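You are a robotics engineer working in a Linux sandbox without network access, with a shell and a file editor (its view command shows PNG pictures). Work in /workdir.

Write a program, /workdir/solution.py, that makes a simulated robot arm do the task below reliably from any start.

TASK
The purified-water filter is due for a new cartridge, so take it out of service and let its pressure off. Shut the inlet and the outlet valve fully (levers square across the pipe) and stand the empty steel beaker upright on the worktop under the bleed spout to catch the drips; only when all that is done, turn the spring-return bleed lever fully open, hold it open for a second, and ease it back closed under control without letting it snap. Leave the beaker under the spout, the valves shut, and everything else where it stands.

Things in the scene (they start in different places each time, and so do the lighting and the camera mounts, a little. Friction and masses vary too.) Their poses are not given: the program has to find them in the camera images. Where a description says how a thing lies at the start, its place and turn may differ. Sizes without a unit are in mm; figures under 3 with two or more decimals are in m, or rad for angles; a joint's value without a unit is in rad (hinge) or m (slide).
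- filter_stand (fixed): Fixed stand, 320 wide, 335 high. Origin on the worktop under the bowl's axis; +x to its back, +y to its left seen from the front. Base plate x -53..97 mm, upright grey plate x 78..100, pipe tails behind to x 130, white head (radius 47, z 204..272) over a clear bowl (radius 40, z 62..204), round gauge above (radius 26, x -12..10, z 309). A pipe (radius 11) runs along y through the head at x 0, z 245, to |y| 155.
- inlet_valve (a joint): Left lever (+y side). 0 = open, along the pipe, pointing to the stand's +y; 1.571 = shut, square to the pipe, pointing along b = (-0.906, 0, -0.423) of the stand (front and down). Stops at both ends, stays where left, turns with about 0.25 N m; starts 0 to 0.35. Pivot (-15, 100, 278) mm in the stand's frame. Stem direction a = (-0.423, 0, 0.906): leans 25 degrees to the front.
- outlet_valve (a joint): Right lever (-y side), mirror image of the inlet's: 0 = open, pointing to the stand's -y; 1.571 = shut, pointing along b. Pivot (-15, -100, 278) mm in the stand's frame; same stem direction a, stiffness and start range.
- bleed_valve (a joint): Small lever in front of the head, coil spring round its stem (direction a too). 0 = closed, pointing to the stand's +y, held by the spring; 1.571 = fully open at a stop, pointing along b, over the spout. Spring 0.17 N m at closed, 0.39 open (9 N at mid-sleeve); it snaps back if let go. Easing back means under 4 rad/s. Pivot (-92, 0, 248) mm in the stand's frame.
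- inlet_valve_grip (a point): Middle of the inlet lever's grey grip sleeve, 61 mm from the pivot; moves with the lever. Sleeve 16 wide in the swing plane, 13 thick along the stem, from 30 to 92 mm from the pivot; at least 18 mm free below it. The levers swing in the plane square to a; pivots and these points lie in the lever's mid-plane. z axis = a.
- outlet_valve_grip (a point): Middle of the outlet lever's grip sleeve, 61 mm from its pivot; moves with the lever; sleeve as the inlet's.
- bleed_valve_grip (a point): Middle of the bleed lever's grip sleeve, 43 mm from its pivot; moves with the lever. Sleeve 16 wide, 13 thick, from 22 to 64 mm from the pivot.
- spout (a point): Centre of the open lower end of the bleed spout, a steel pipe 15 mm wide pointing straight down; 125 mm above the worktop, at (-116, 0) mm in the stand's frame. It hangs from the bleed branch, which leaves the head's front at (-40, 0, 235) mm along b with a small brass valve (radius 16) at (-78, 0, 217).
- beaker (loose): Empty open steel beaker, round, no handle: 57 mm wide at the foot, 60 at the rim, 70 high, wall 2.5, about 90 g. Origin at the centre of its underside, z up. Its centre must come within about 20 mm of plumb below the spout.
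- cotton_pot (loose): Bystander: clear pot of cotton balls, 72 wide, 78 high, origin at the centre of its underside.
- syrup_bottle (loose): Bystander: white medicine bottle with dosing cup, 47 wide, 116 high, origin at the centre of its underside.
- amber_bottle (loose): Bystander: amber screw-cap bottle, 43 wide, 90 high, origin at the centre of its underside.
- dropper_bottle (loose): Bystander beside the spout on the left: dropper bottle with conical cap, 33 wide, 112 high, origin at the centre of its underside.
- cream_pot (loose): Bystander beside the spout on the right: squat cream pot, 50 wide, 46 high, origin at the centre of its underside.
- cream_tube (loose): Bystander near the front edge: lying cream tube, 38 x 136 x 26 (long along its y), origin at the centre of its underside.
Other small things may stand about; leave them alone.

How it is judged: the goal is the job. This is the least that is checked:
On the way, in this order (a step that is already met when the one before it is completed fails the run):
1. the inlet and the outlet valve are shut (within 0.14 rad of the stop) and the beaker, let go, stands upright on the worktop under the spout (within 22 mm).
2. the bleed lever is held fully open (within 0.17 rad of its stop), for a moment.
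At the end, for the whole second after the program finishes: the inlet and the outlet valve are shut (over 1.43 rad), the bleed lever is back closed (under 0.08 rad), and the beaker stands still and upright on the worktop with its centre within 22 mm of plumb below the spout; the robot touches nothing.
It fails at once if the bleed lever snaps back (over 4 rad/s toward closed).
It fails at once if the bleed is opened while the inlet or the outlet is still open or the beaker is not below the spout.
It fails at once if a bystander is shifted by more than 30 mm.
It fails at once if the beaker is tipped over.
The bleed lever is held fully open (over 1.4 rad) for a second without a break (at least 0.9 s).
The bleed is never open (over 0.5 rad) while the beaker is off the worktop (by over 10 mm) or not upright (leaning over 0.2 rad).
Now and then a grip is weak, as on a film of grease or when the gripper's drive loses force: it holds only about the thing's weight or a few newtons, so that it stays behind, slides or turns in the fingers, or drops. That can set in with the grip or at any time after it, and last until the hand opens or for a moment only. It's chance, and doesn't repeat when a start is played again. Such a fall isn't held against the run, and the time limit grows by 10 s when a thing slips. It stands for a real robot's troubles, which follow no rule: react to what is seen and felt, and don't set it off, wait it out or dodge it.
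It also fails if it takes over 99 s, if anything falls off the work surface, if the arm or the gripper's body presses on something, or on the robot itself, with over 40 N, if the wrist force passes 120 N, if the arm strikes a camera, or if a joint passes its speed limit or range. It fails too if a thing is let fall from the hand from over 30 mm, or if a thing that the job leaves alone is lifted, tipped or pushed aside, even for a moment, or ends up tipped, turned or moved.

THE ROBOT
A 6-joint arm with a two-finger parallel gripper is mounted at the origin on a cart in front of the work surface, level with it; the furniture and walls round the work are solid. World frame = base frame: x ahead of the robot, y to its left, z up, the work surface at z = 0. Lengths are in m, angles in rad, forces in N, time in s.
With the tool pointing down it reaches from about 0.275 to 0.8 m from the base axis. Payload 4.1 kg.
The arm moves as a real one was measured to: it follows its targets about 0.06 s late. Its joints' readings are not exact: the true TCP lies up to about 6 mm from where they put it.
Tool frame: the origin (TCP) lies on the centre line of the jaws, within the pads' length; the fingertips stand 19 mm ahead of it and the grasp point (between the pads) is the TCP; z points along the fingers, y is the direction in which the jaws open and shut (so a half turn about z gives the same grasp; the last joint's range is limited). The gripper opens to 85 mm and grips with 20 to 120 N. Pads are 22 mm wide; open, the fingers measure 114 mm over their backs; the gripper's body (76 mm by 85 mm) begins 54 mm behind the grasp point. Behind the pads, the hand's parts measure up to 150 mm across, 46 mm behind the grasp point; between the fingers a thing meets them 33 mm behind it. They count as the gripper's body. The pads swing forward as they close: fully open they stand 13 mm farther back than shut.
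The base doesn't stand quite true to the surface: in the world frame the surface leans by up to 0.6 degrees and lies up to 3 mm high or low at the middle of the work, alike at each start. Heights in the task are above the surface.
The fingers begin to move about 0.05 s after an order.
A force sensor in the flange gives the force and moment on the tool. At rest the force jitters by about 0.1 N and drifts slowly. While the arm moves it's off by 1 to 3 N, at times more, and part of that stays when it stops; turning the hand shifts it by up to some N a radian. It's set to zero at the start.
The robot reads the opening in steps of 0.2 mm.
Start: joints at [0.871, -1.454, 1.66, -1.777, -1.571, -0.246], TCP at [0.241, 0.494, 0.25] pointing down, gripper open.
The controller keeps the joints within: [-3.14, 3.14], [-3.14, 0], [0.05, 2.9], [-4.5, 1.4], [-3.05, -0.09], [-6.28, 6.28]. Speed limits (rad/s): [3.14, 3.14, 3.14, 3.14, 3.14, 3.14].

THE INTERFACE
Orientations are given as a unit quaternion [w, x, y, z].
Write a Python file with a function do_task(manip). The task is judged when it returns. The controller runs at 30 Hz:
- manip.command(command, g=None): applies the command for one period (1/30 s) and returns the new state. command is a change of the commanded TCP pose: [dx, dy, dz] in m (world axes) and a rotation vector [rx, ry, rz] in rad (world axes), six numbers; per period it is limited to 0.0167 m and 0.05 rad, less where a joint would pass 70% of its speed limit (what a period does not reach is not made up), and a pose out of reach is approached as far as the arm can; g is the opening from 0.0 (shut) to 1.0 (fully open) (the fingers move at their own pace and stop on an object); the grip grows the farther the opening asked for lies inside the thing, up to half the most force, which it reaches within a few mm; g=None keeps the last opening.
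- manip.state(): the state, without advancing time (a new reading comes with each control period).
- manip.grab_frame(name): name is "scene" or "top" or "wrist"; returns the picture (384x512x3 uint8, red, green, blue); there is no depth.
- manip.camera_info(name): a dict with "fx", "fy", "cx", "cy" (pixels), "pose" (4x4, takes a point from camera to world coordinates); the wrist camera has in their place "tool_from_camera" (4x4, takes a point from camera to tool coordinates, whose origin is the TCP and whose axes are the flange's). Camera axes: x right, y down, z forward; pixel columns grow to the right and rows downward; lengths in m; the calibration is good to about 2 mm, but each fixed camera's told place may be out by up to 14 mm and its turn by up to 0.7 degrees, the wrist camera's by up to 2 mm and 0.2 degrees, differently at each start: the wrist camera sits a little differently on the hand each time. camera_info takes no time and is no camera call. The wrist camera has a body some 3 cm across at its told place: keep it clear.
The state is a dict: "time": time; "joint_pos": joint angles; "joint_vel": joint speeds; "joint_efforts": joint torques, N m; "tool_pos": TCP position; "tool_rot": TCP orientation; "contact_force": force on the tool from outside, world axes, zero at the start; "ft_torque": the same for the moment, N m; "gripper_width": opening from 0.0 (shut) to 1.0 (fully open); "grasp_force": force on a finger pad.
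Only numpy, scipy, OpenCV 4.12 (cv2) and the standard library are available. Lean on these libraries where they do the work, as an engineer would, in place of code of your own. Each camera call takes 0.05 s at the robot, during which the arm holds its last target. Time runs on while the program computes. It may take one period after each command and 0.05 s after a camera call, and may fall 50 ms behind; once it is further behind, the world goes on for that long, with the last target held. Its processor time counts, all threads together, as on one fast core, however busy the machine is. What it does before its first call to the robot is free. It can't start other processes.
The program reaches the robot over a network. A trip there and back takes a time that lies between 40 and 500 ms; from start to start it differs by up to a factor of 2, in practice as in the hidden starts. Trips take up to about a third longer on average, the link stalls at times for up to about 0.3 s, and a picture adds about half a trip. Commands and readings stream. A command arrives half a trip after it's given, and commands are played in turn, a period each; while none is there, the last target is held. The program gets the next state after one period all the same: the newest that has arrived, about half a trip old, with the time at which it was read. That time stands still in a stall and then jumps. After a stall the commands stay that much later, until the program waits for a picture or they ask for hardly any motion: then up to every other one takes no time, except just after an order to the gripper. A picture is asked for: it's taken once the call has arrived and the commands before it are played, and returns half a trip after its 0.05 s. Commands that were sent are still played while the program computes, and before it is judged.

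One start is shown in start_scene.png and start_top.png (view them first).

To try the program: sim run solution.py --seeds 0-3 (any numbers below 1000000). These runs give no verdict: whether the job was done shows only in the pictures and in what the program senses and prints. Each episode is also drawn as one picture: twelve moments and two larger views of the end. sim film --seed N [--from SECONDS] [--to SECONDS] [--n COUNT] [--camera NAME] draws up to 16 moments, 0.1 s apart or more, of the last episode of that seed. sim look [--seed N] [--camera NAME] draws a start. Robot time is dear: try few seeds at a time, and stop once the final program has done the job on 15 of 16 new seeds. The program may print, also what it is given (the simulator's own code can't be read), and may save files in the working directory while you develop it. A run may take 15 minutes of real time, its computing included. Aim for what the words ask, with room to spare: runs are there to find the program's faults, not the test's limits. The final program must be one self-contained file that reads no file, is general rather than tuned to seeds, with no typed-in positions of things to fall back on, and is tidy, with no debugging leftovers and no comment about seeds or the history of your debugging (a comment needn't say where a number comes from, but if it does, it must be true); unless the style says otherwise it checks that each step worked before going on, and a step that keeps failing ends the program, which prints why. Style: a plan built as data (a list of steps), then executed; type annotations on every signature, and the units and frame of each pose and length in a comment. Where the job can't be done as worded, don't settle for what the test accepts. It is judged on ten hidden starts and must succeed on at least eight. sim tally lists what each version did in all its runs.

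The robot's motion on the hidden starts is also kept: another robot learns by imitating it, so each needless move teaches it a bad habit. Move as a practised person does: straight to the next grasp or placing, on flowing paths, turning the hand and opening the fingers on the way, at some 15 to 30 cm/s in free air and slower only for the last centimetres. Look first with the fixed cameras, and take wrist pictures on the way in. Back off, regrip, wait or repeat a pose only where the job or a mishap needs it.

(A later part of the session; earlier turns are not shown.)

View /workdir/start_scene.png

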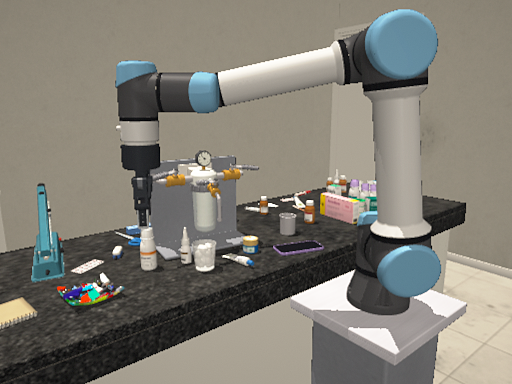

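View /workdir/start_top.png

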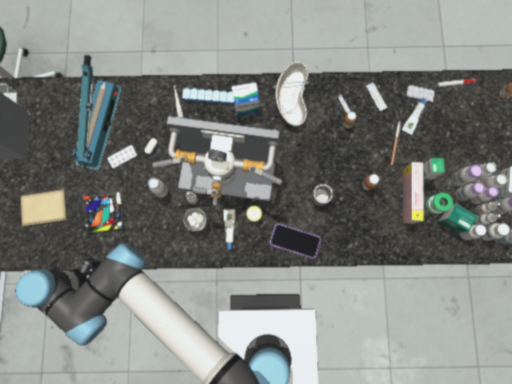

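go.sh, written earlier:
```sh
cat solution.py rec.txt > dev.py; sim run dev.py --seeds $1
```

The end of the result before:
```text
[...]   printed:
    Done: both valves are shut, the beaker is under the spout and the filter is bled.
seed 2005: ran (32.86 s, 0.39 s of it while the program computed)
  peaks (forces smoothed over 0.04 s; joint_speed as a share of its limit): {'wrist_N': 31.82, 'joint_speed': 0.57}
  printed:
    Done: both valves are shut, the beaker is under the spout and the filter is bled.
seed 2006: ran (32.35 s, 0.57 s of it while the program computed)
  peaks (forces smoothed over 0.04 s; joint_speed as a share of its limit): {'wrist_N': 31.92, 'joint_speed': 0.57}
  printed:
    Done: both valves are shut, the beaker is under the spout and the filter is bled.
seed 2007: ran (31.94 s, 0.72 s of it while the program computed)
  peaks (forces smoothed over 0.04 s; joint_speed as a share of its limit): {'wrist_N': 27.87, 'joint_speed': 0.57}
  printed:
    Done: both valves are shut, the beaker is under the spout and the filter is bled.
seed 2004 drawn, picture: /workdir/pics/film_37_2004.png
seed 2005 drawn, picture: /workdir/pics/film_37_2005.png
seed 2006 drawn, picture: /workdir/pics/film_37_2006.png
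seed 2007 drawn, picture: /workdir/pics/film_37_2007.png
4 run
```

```bash
cd /workdir; cat > chk.py <<'E'
import sys,subprocess,glob,cv2,numpy as np
rows=[]
for s in sys.argv[1:]:
    f=sorted(glob.glob(f'pics/film_*_{s}.png'))[-1];im=cv2.imread(f)
    p=subprocess.run(f'sim film --seed {s} --camera top --n 2'.split(),capture_output=True,text=True).stdout.split()[-1]
    t=cv2.imread(p);w=t.shape[1]//2 if t.shape[1]/t.shape[0]<3 else t.shape[0]*4//3
    a,b=t[:w*3//4,:w],t[:w*3//4,w:2*w]
    if s==sys.argv[1]:print(t.shape)
    g=lambda x:cv2.resize(cv2.cvtColor(x,cv2.COLOR_BGR2GRAY),(900,675),interpolation=cv2.INTER_CUBIC)[130:480,150:750]
    d=cv2.convertScaleAbs(np.dstack([g(a),g(a),g(b)]),alpha=1.4)
    rows.append(cv2.putText(np.hstack([cv2.resize(cv2.convertScaleAbs(im[675:,:600],alpha=1.3),(467,350)),d]),s,(5,45),0,.8,(0,255,255),2))
cv2.imwrite('m.png',np.vstack([np.hstack(rows[i:i+2]) for i in range(0,len(rows),2)]))
E
python chk.py 2000 2001 2002 2003 2004 2005 2006 2007
```

View /workdir/m.png

```text
(450, 1200, 3)
```

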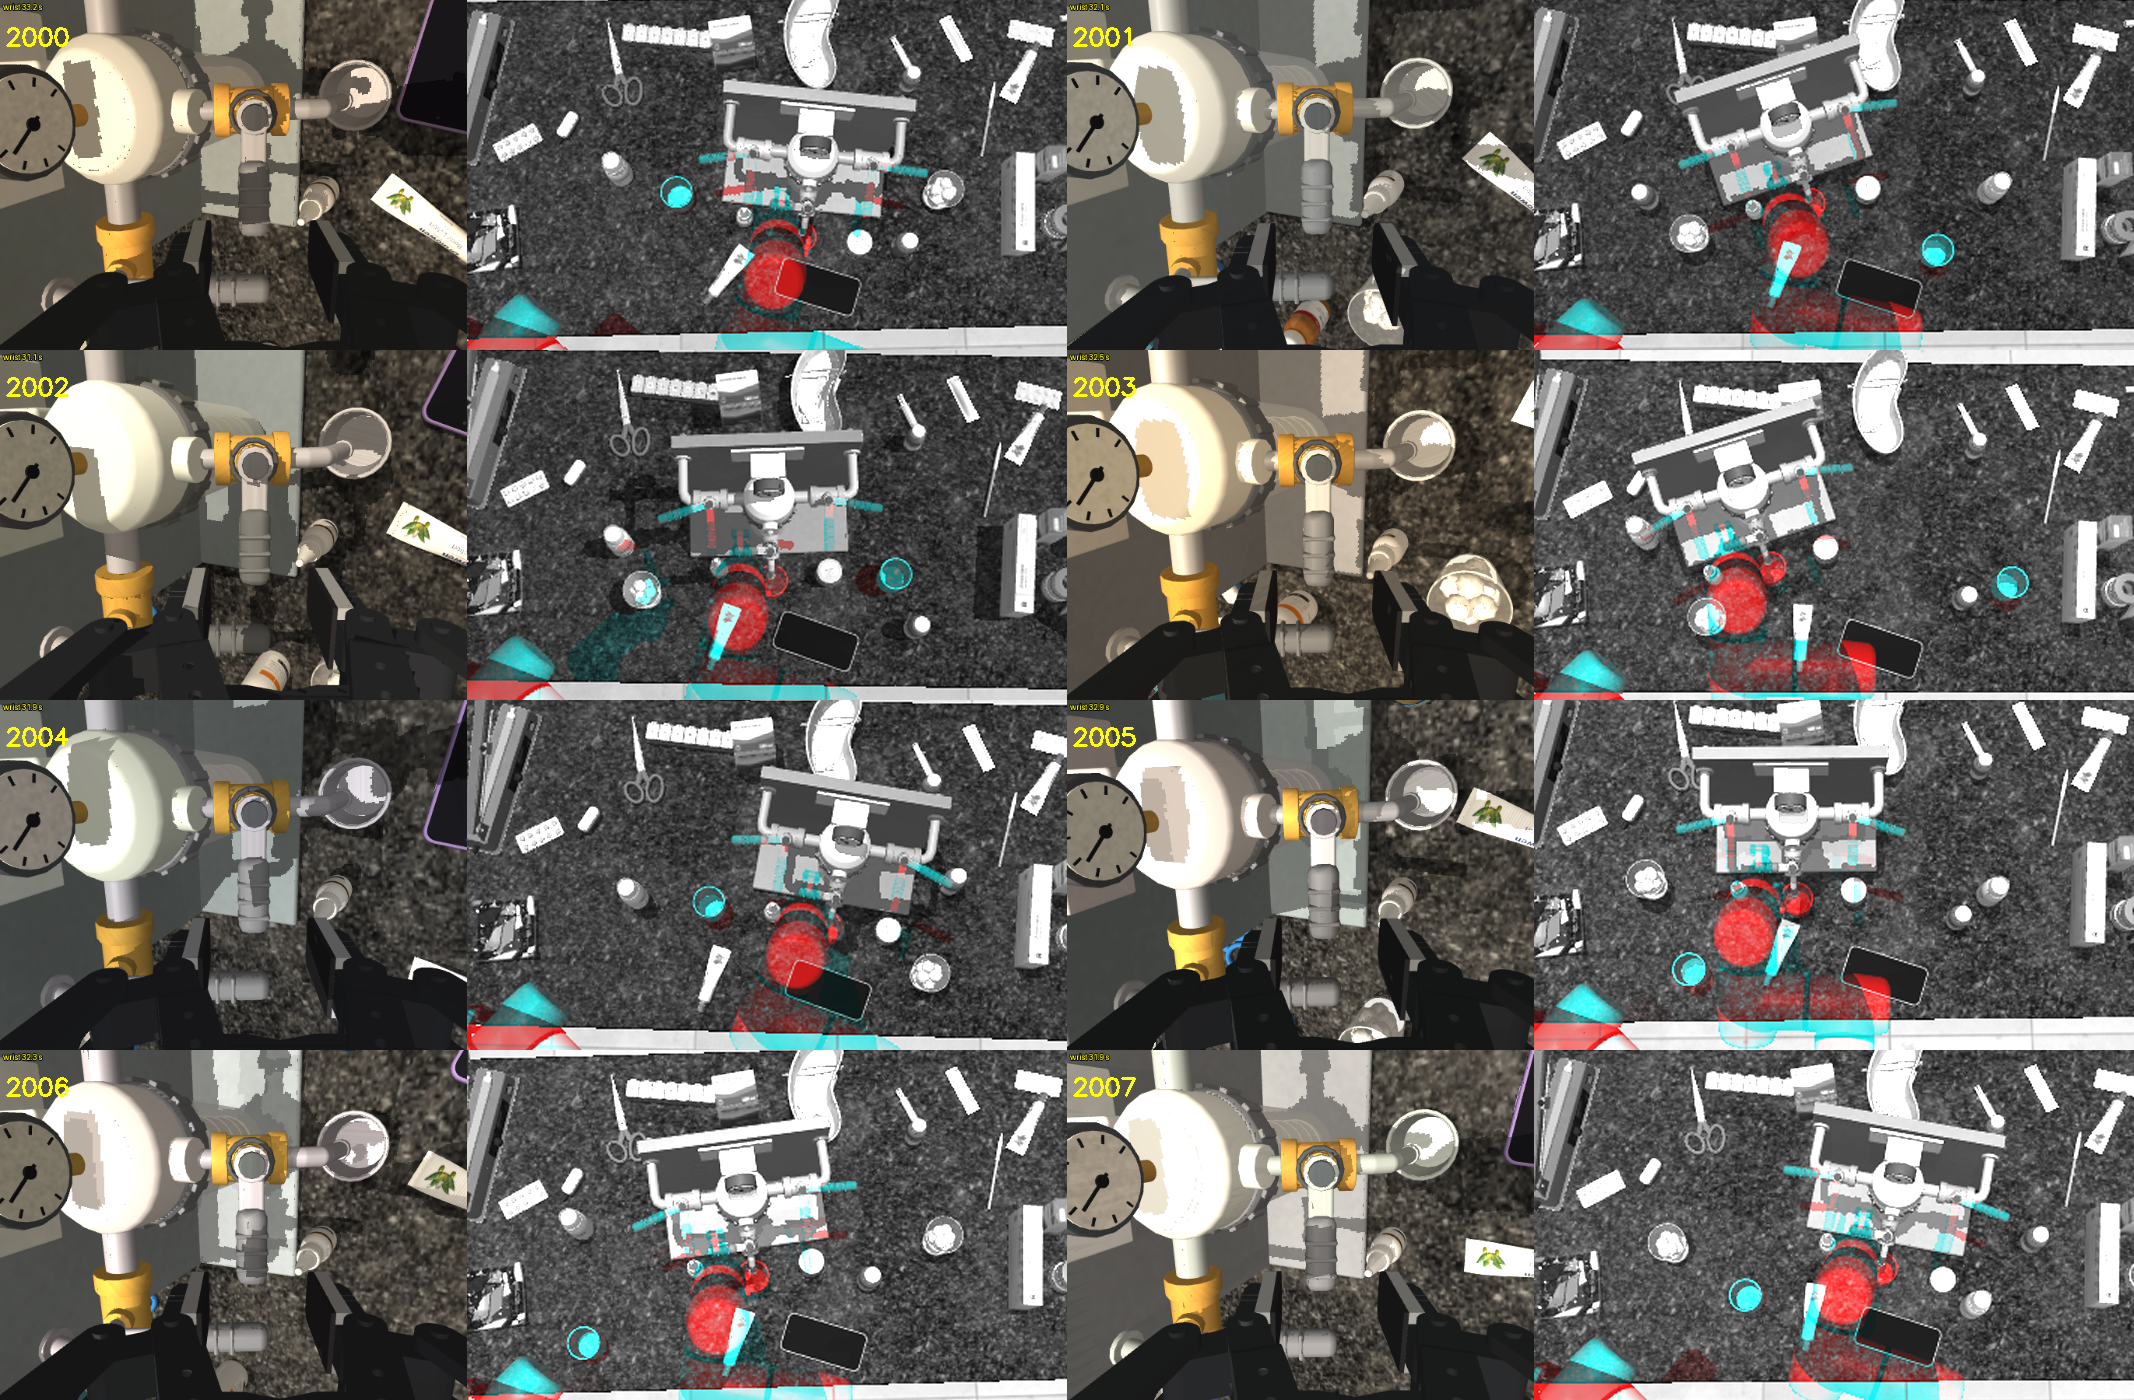

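```bash
cd /workdir; sim run solution.py --seeds 2008-2011 | grep -v drawn; sim run solution.py --seeds 2012-2015 | grep -v drawn; python chk.py 2008 2009 2010 2011 2012 2013 2014 2015; f=$(sim film --seed 2002 --from 24 --to 30 --n 16 --camera wrist | cut -d' ' -f2); cp $f m2.png
```

View /workdir/m.png

View /workdir/m2.png

```text
seed 2008: ran (34.39 s, 0.57 s of it while the program computed)
  peaks (forces smoothed over 0.04 s; joint_speed as a share of its limit): {'wrist_N': 26.43, 'joint_speed': 0.57}
  printed:
    Done: both valves are shut, the beaker is under the spout and the filter is bled.
seed 2009: ran (32.19 s, 0.52 s of it while the program computed)
  peaks (forces smoothed over 0.04 s; joint_speed as a share of its limit): {'wrist_N': 33.89, 'joint_speed': 0.57}
  printed:
    Done: both valves are shut, the beaker is under the spout and the filter is bled.
seed 2010: ran (33.18 s, 0.64 s of it while the program computed)
  peaks (forces smoothed over 0.04 s; joint_speed as a share of its limit): {'wrist_N': 28.4, 'joint_speed': 0.56}
  printed:
    Done: both valves are shut, the beaker is under the spout and the filter is bled.
seed 2011: ran (31.19 s, 0.9 s of it while the program computed)
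  peaks (forces smoothed over 0.04 s; joint_speed as a share of its limit): {'wrist_N': 30.23, 'joint_speed': 0.56}
  printed:
    Done: both valves are shut, the beaker is under the spout and the filter is bled.
4 run
seed 2012: ran (30.73 s, 0.47 s of it while the program computed)
  peaks (forces smoothed over 0.04 s; joint_speed as a share of its limit): {'wrist_N': 22.57, 'joint_speed': 0.57}
  printed:
    Done: both valves are shut, the beaker is under the spout and the filter is bled.
seed 2013: ran (30.55 s, 0.93 s of it while the program computed)
  peaks (forces smoothed over 0.04 s; joint_speed as a share of its limit): {'wrist_N': 26.19, 'joint_speed': 0.56}
  printed:
    Done: both valves are shut, the beaker is under the spout and the filter is bled.
seed 2014: ran (33.37 s, 0.67 s of it while the program computed)
  peaks (forces smoothed over 0.04 s; joint_speed as a share of its limit): {'wrist_N': 27.21, 'joint_speed': 0.57}
  printed:
    Done: both valves are shut, the beaker is under the spout and the filter is bled.
seed 2015: ran (32.33 s, 0.82 s of it while the program computed)
  peaks (forces smoothed over 0.04 s; joint_speed as a share of its limit): {'wrist_N': 31.49, 'joint_speed': 0.55}
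  printed:
    Done: both valves are shut, the beaker is under the spout and the filter is bled.
4 run
(450, 1200, 3)
```

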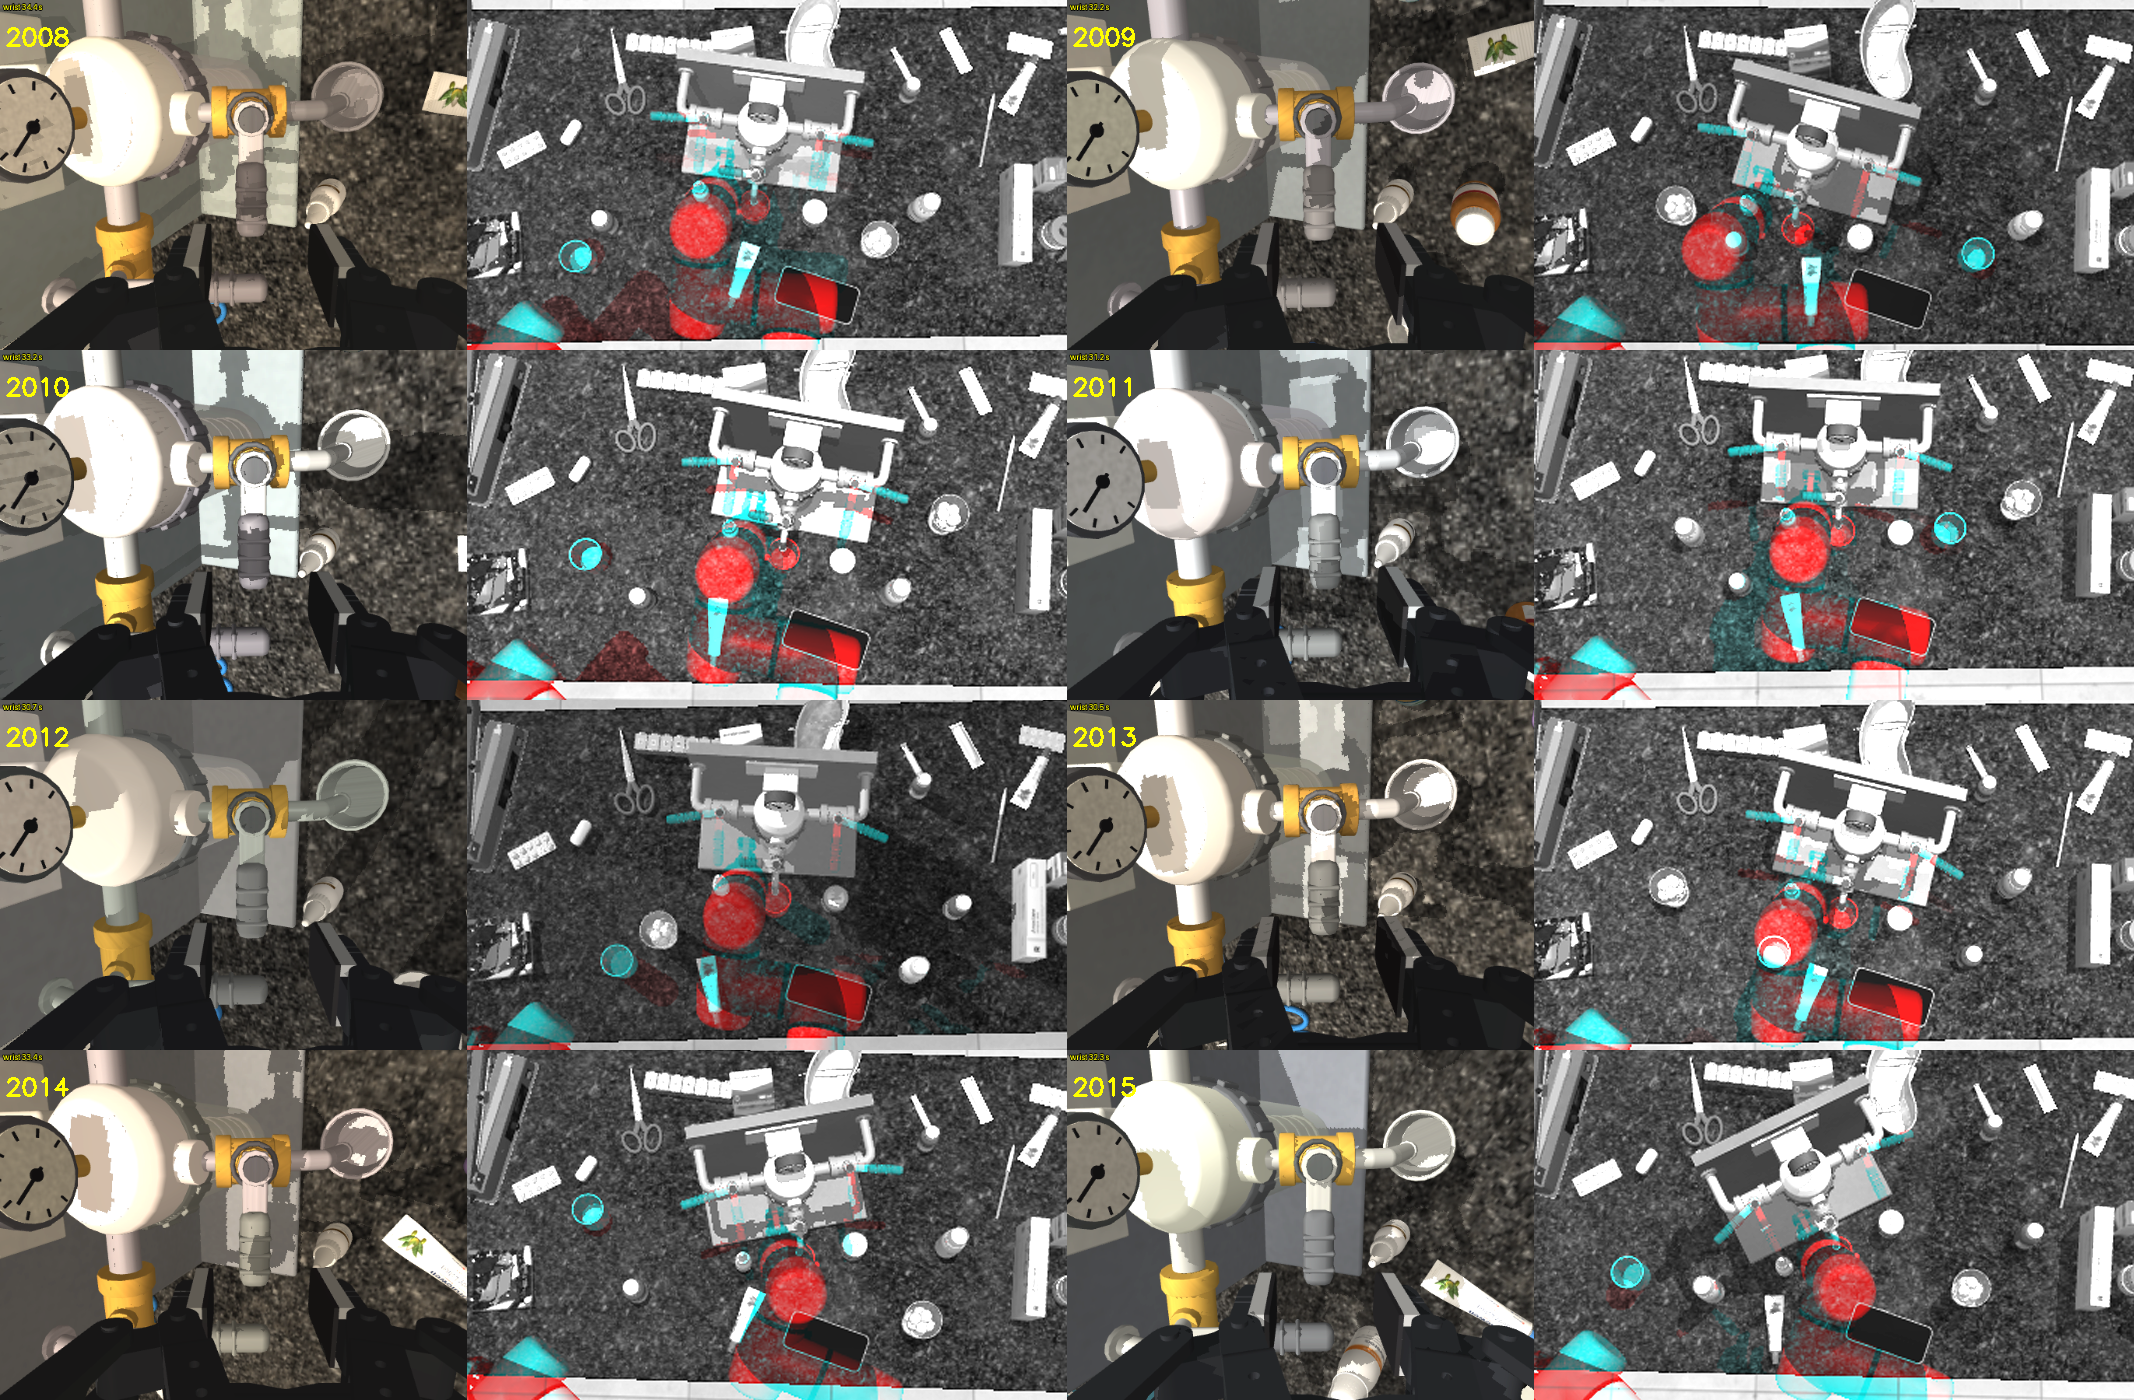

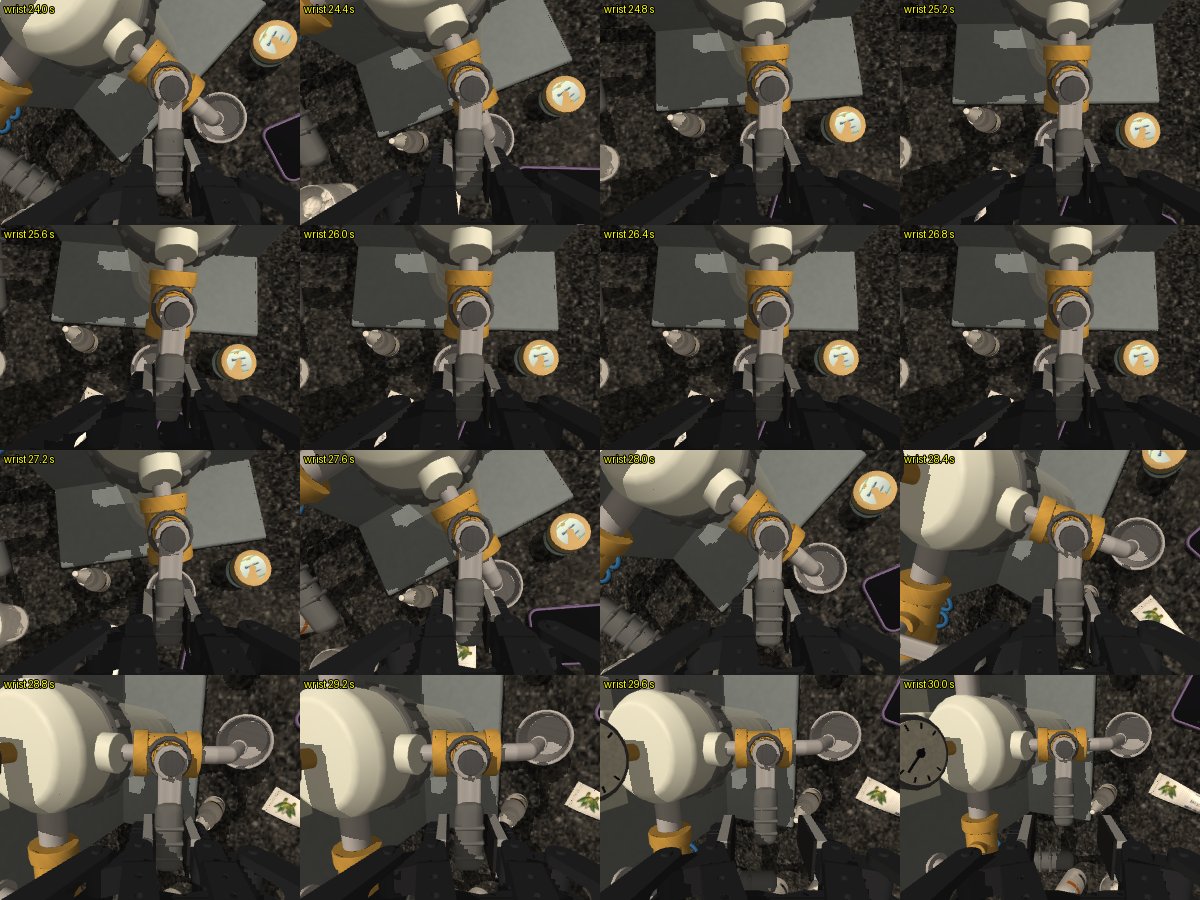

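```bash
cd /workdir; md5sum solution.py; python - <<'E'
import ast,re
s=open('solution.py').read();t=ast.parse(s)
for f in ast.walk(t):
    if isinstance(f,ast.FunctionDef) and (f.returns is None or any(a.annotation is None and a.arg!='self' for a in f.args.args)):print('unannotated',f.name)
names=set(re.findall(r'\b[A-Z_]{3,}\b',s))|{f.name for f in ast.walk(t) if isinstance(f,ast.FunctionDef)}
print('used once:',[n for n in names if len(re.findall(rf'\b{n}\b',s))==1]);print(len(s.splitlines()),'lines',re.findall(r'seed|pickle|open\(',s))
E
mkdir -p dev; mv t*.py t7.out an.py chk.py sum7.py mkset.py probe.py dev.py rec.txt inj.txt go.sh m*.png d L dev/; rm -rf __pycache__; ls; sim tally
```

```text
333dd0b3729104a926fdff3b9d4d927b  solution.py
used once: ['MORPH_CLOSE', 'RETR_EXTERNAL', 'MORPH_ELLIPSE', 'ZYZ', 'CHAIN_APPROX_SIMPLE', 'RGB', 'do_task', 'INTER_LINEAR']
1070 lines []
dev
pics
solution.py
start_scene.png
start_top.png
version 1, probe.py: 4 runs, on seeds 0-3; peak wrist force 0 N, highest fall 0 mm, largest shift of a thing to be left alone 0 mm
version 2, probe.py: 2 runs, on seeds 0-1; peak wrist force 2 N, highest fall 0 mm, largest shift of a thing to be left alone 0 mm
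version 3, dev.py: 1 runs, on seeds 0; peak wrist force 31 N, highest fall 0 mm, largest shift of a thing to be left alone 0 mm
version 4, dev.py: 4 runs, on seeds 1-4; peak wrist force 47 N, highest fall 0 mm, largest shift of a thing to be left alone 0 mm
version 5, probe.py: 1 runs, on seeds 0; peak wrist force 49 N, highest fall 0 mm, largest shift of a thing to be left alone 0 mm
version 6, dev.py: 4 runs, on seeds 6-7,12-13; peak wrist force 60 N, highest fall 0 mm, largest shift of a thing to be left alone 4 mm
version 7, dev.py: 4 runs, on seeds 7,13,76,79; peak wrist force 37 N, highest fall 0 mm, largest shift of a thing to be left alone 4 mm
version 8, dev.py: 3 runs, on seeds 0-1,3; peak wrist force 50 N, highest fall 11 mm, largest shift of a thing to be left alone 0 mm
version 9, solution.py: 4 runs, on seeds 1000-1003; peak wrist force 38 N, highest fall 0 mm, largest shift of a thing to be left alone 0 mm
version 10, dev.py: 2 runs, on seeds 0-1; peak wrist force 36 N, highest fall 9 mm, largest shift of a thing to be left alone 0 mm
version 11, solution.py as it stands: 16 runs, on seeds 2000-2015; peak wrist force 34 N, highest fall 0 mm, largest shift of a thing to be left alone 0 mm
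```

```bash
cd /workdir && md5sum solution.py && wc -l solution.py && python3 -m py_compile solution.py && echo compiles; sim tally
```

```text
333dd0b3729104a926fdff3b9d4d927b  solution.py
1070 solution.py
compiles
version 1, probe.py: 4 runs, on seeds 0-3; peak wrist force 0 N, highest fall 0 mm, largest shift of a thing to be left alone 0 mm
version 2, probe.py: 2 runs, on seeds 0-1; peak wrist force 2 N, highest fall 0 mm, largest shift of a thing to be left alone 0 mm
version 3, dev.py: 1 runs, on seeds 0; peak wrist force 31 N, highest fall 0 mm, largest shift of a thing to be left alone 0 mm
version 4, dev.py: 4 runs, on seeds 1-4; peak wrist force 47 N, highest fall 0 mm, largest shift of a thing to be left alone 0 mm
version 5, probe.py: 1 runs, on seeds 0; peak wrist force 49 N, highest fall 0 mm, largest shift of a thing to be left alone 0 mm
version 6, dev.py: 4 runs, on seeds 6-7,12-13; peak wrist force 60 N, highest fall 0 mm, largest shift of a thing to be left alone 4 mm
version 7, dev.py: 4 runs, on seeds 7,13,76,79; peak wrist force 37 N, highest fall 0 mm, largest shift of a thing to be left alone 4 mm
version 8, dev.py: 3 runs, on seeds 0-1,3; peak wrist force 50 N, highest fall 11 mm, largest shift of a thing to be left alone 0 mm
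version 9, solution.py: 4 runs, on seeds 1000-1003; peak wrist force 38 N, highest fall 0 mm, largest shift of a thing to be left alone 0 mm
version 10, dev.py: 2 runs, on seeds 0-1; peak wrist force 36 N, highest fall 9 mm, largest shift of a thing to be left alone 0 mm
version 11, solution.py as it stands: 16 runs, on seeds 2000-2015; peak wrist force 34 N, highest fall 0 mm, largest shift of a thing to be left alone 0 mm
```

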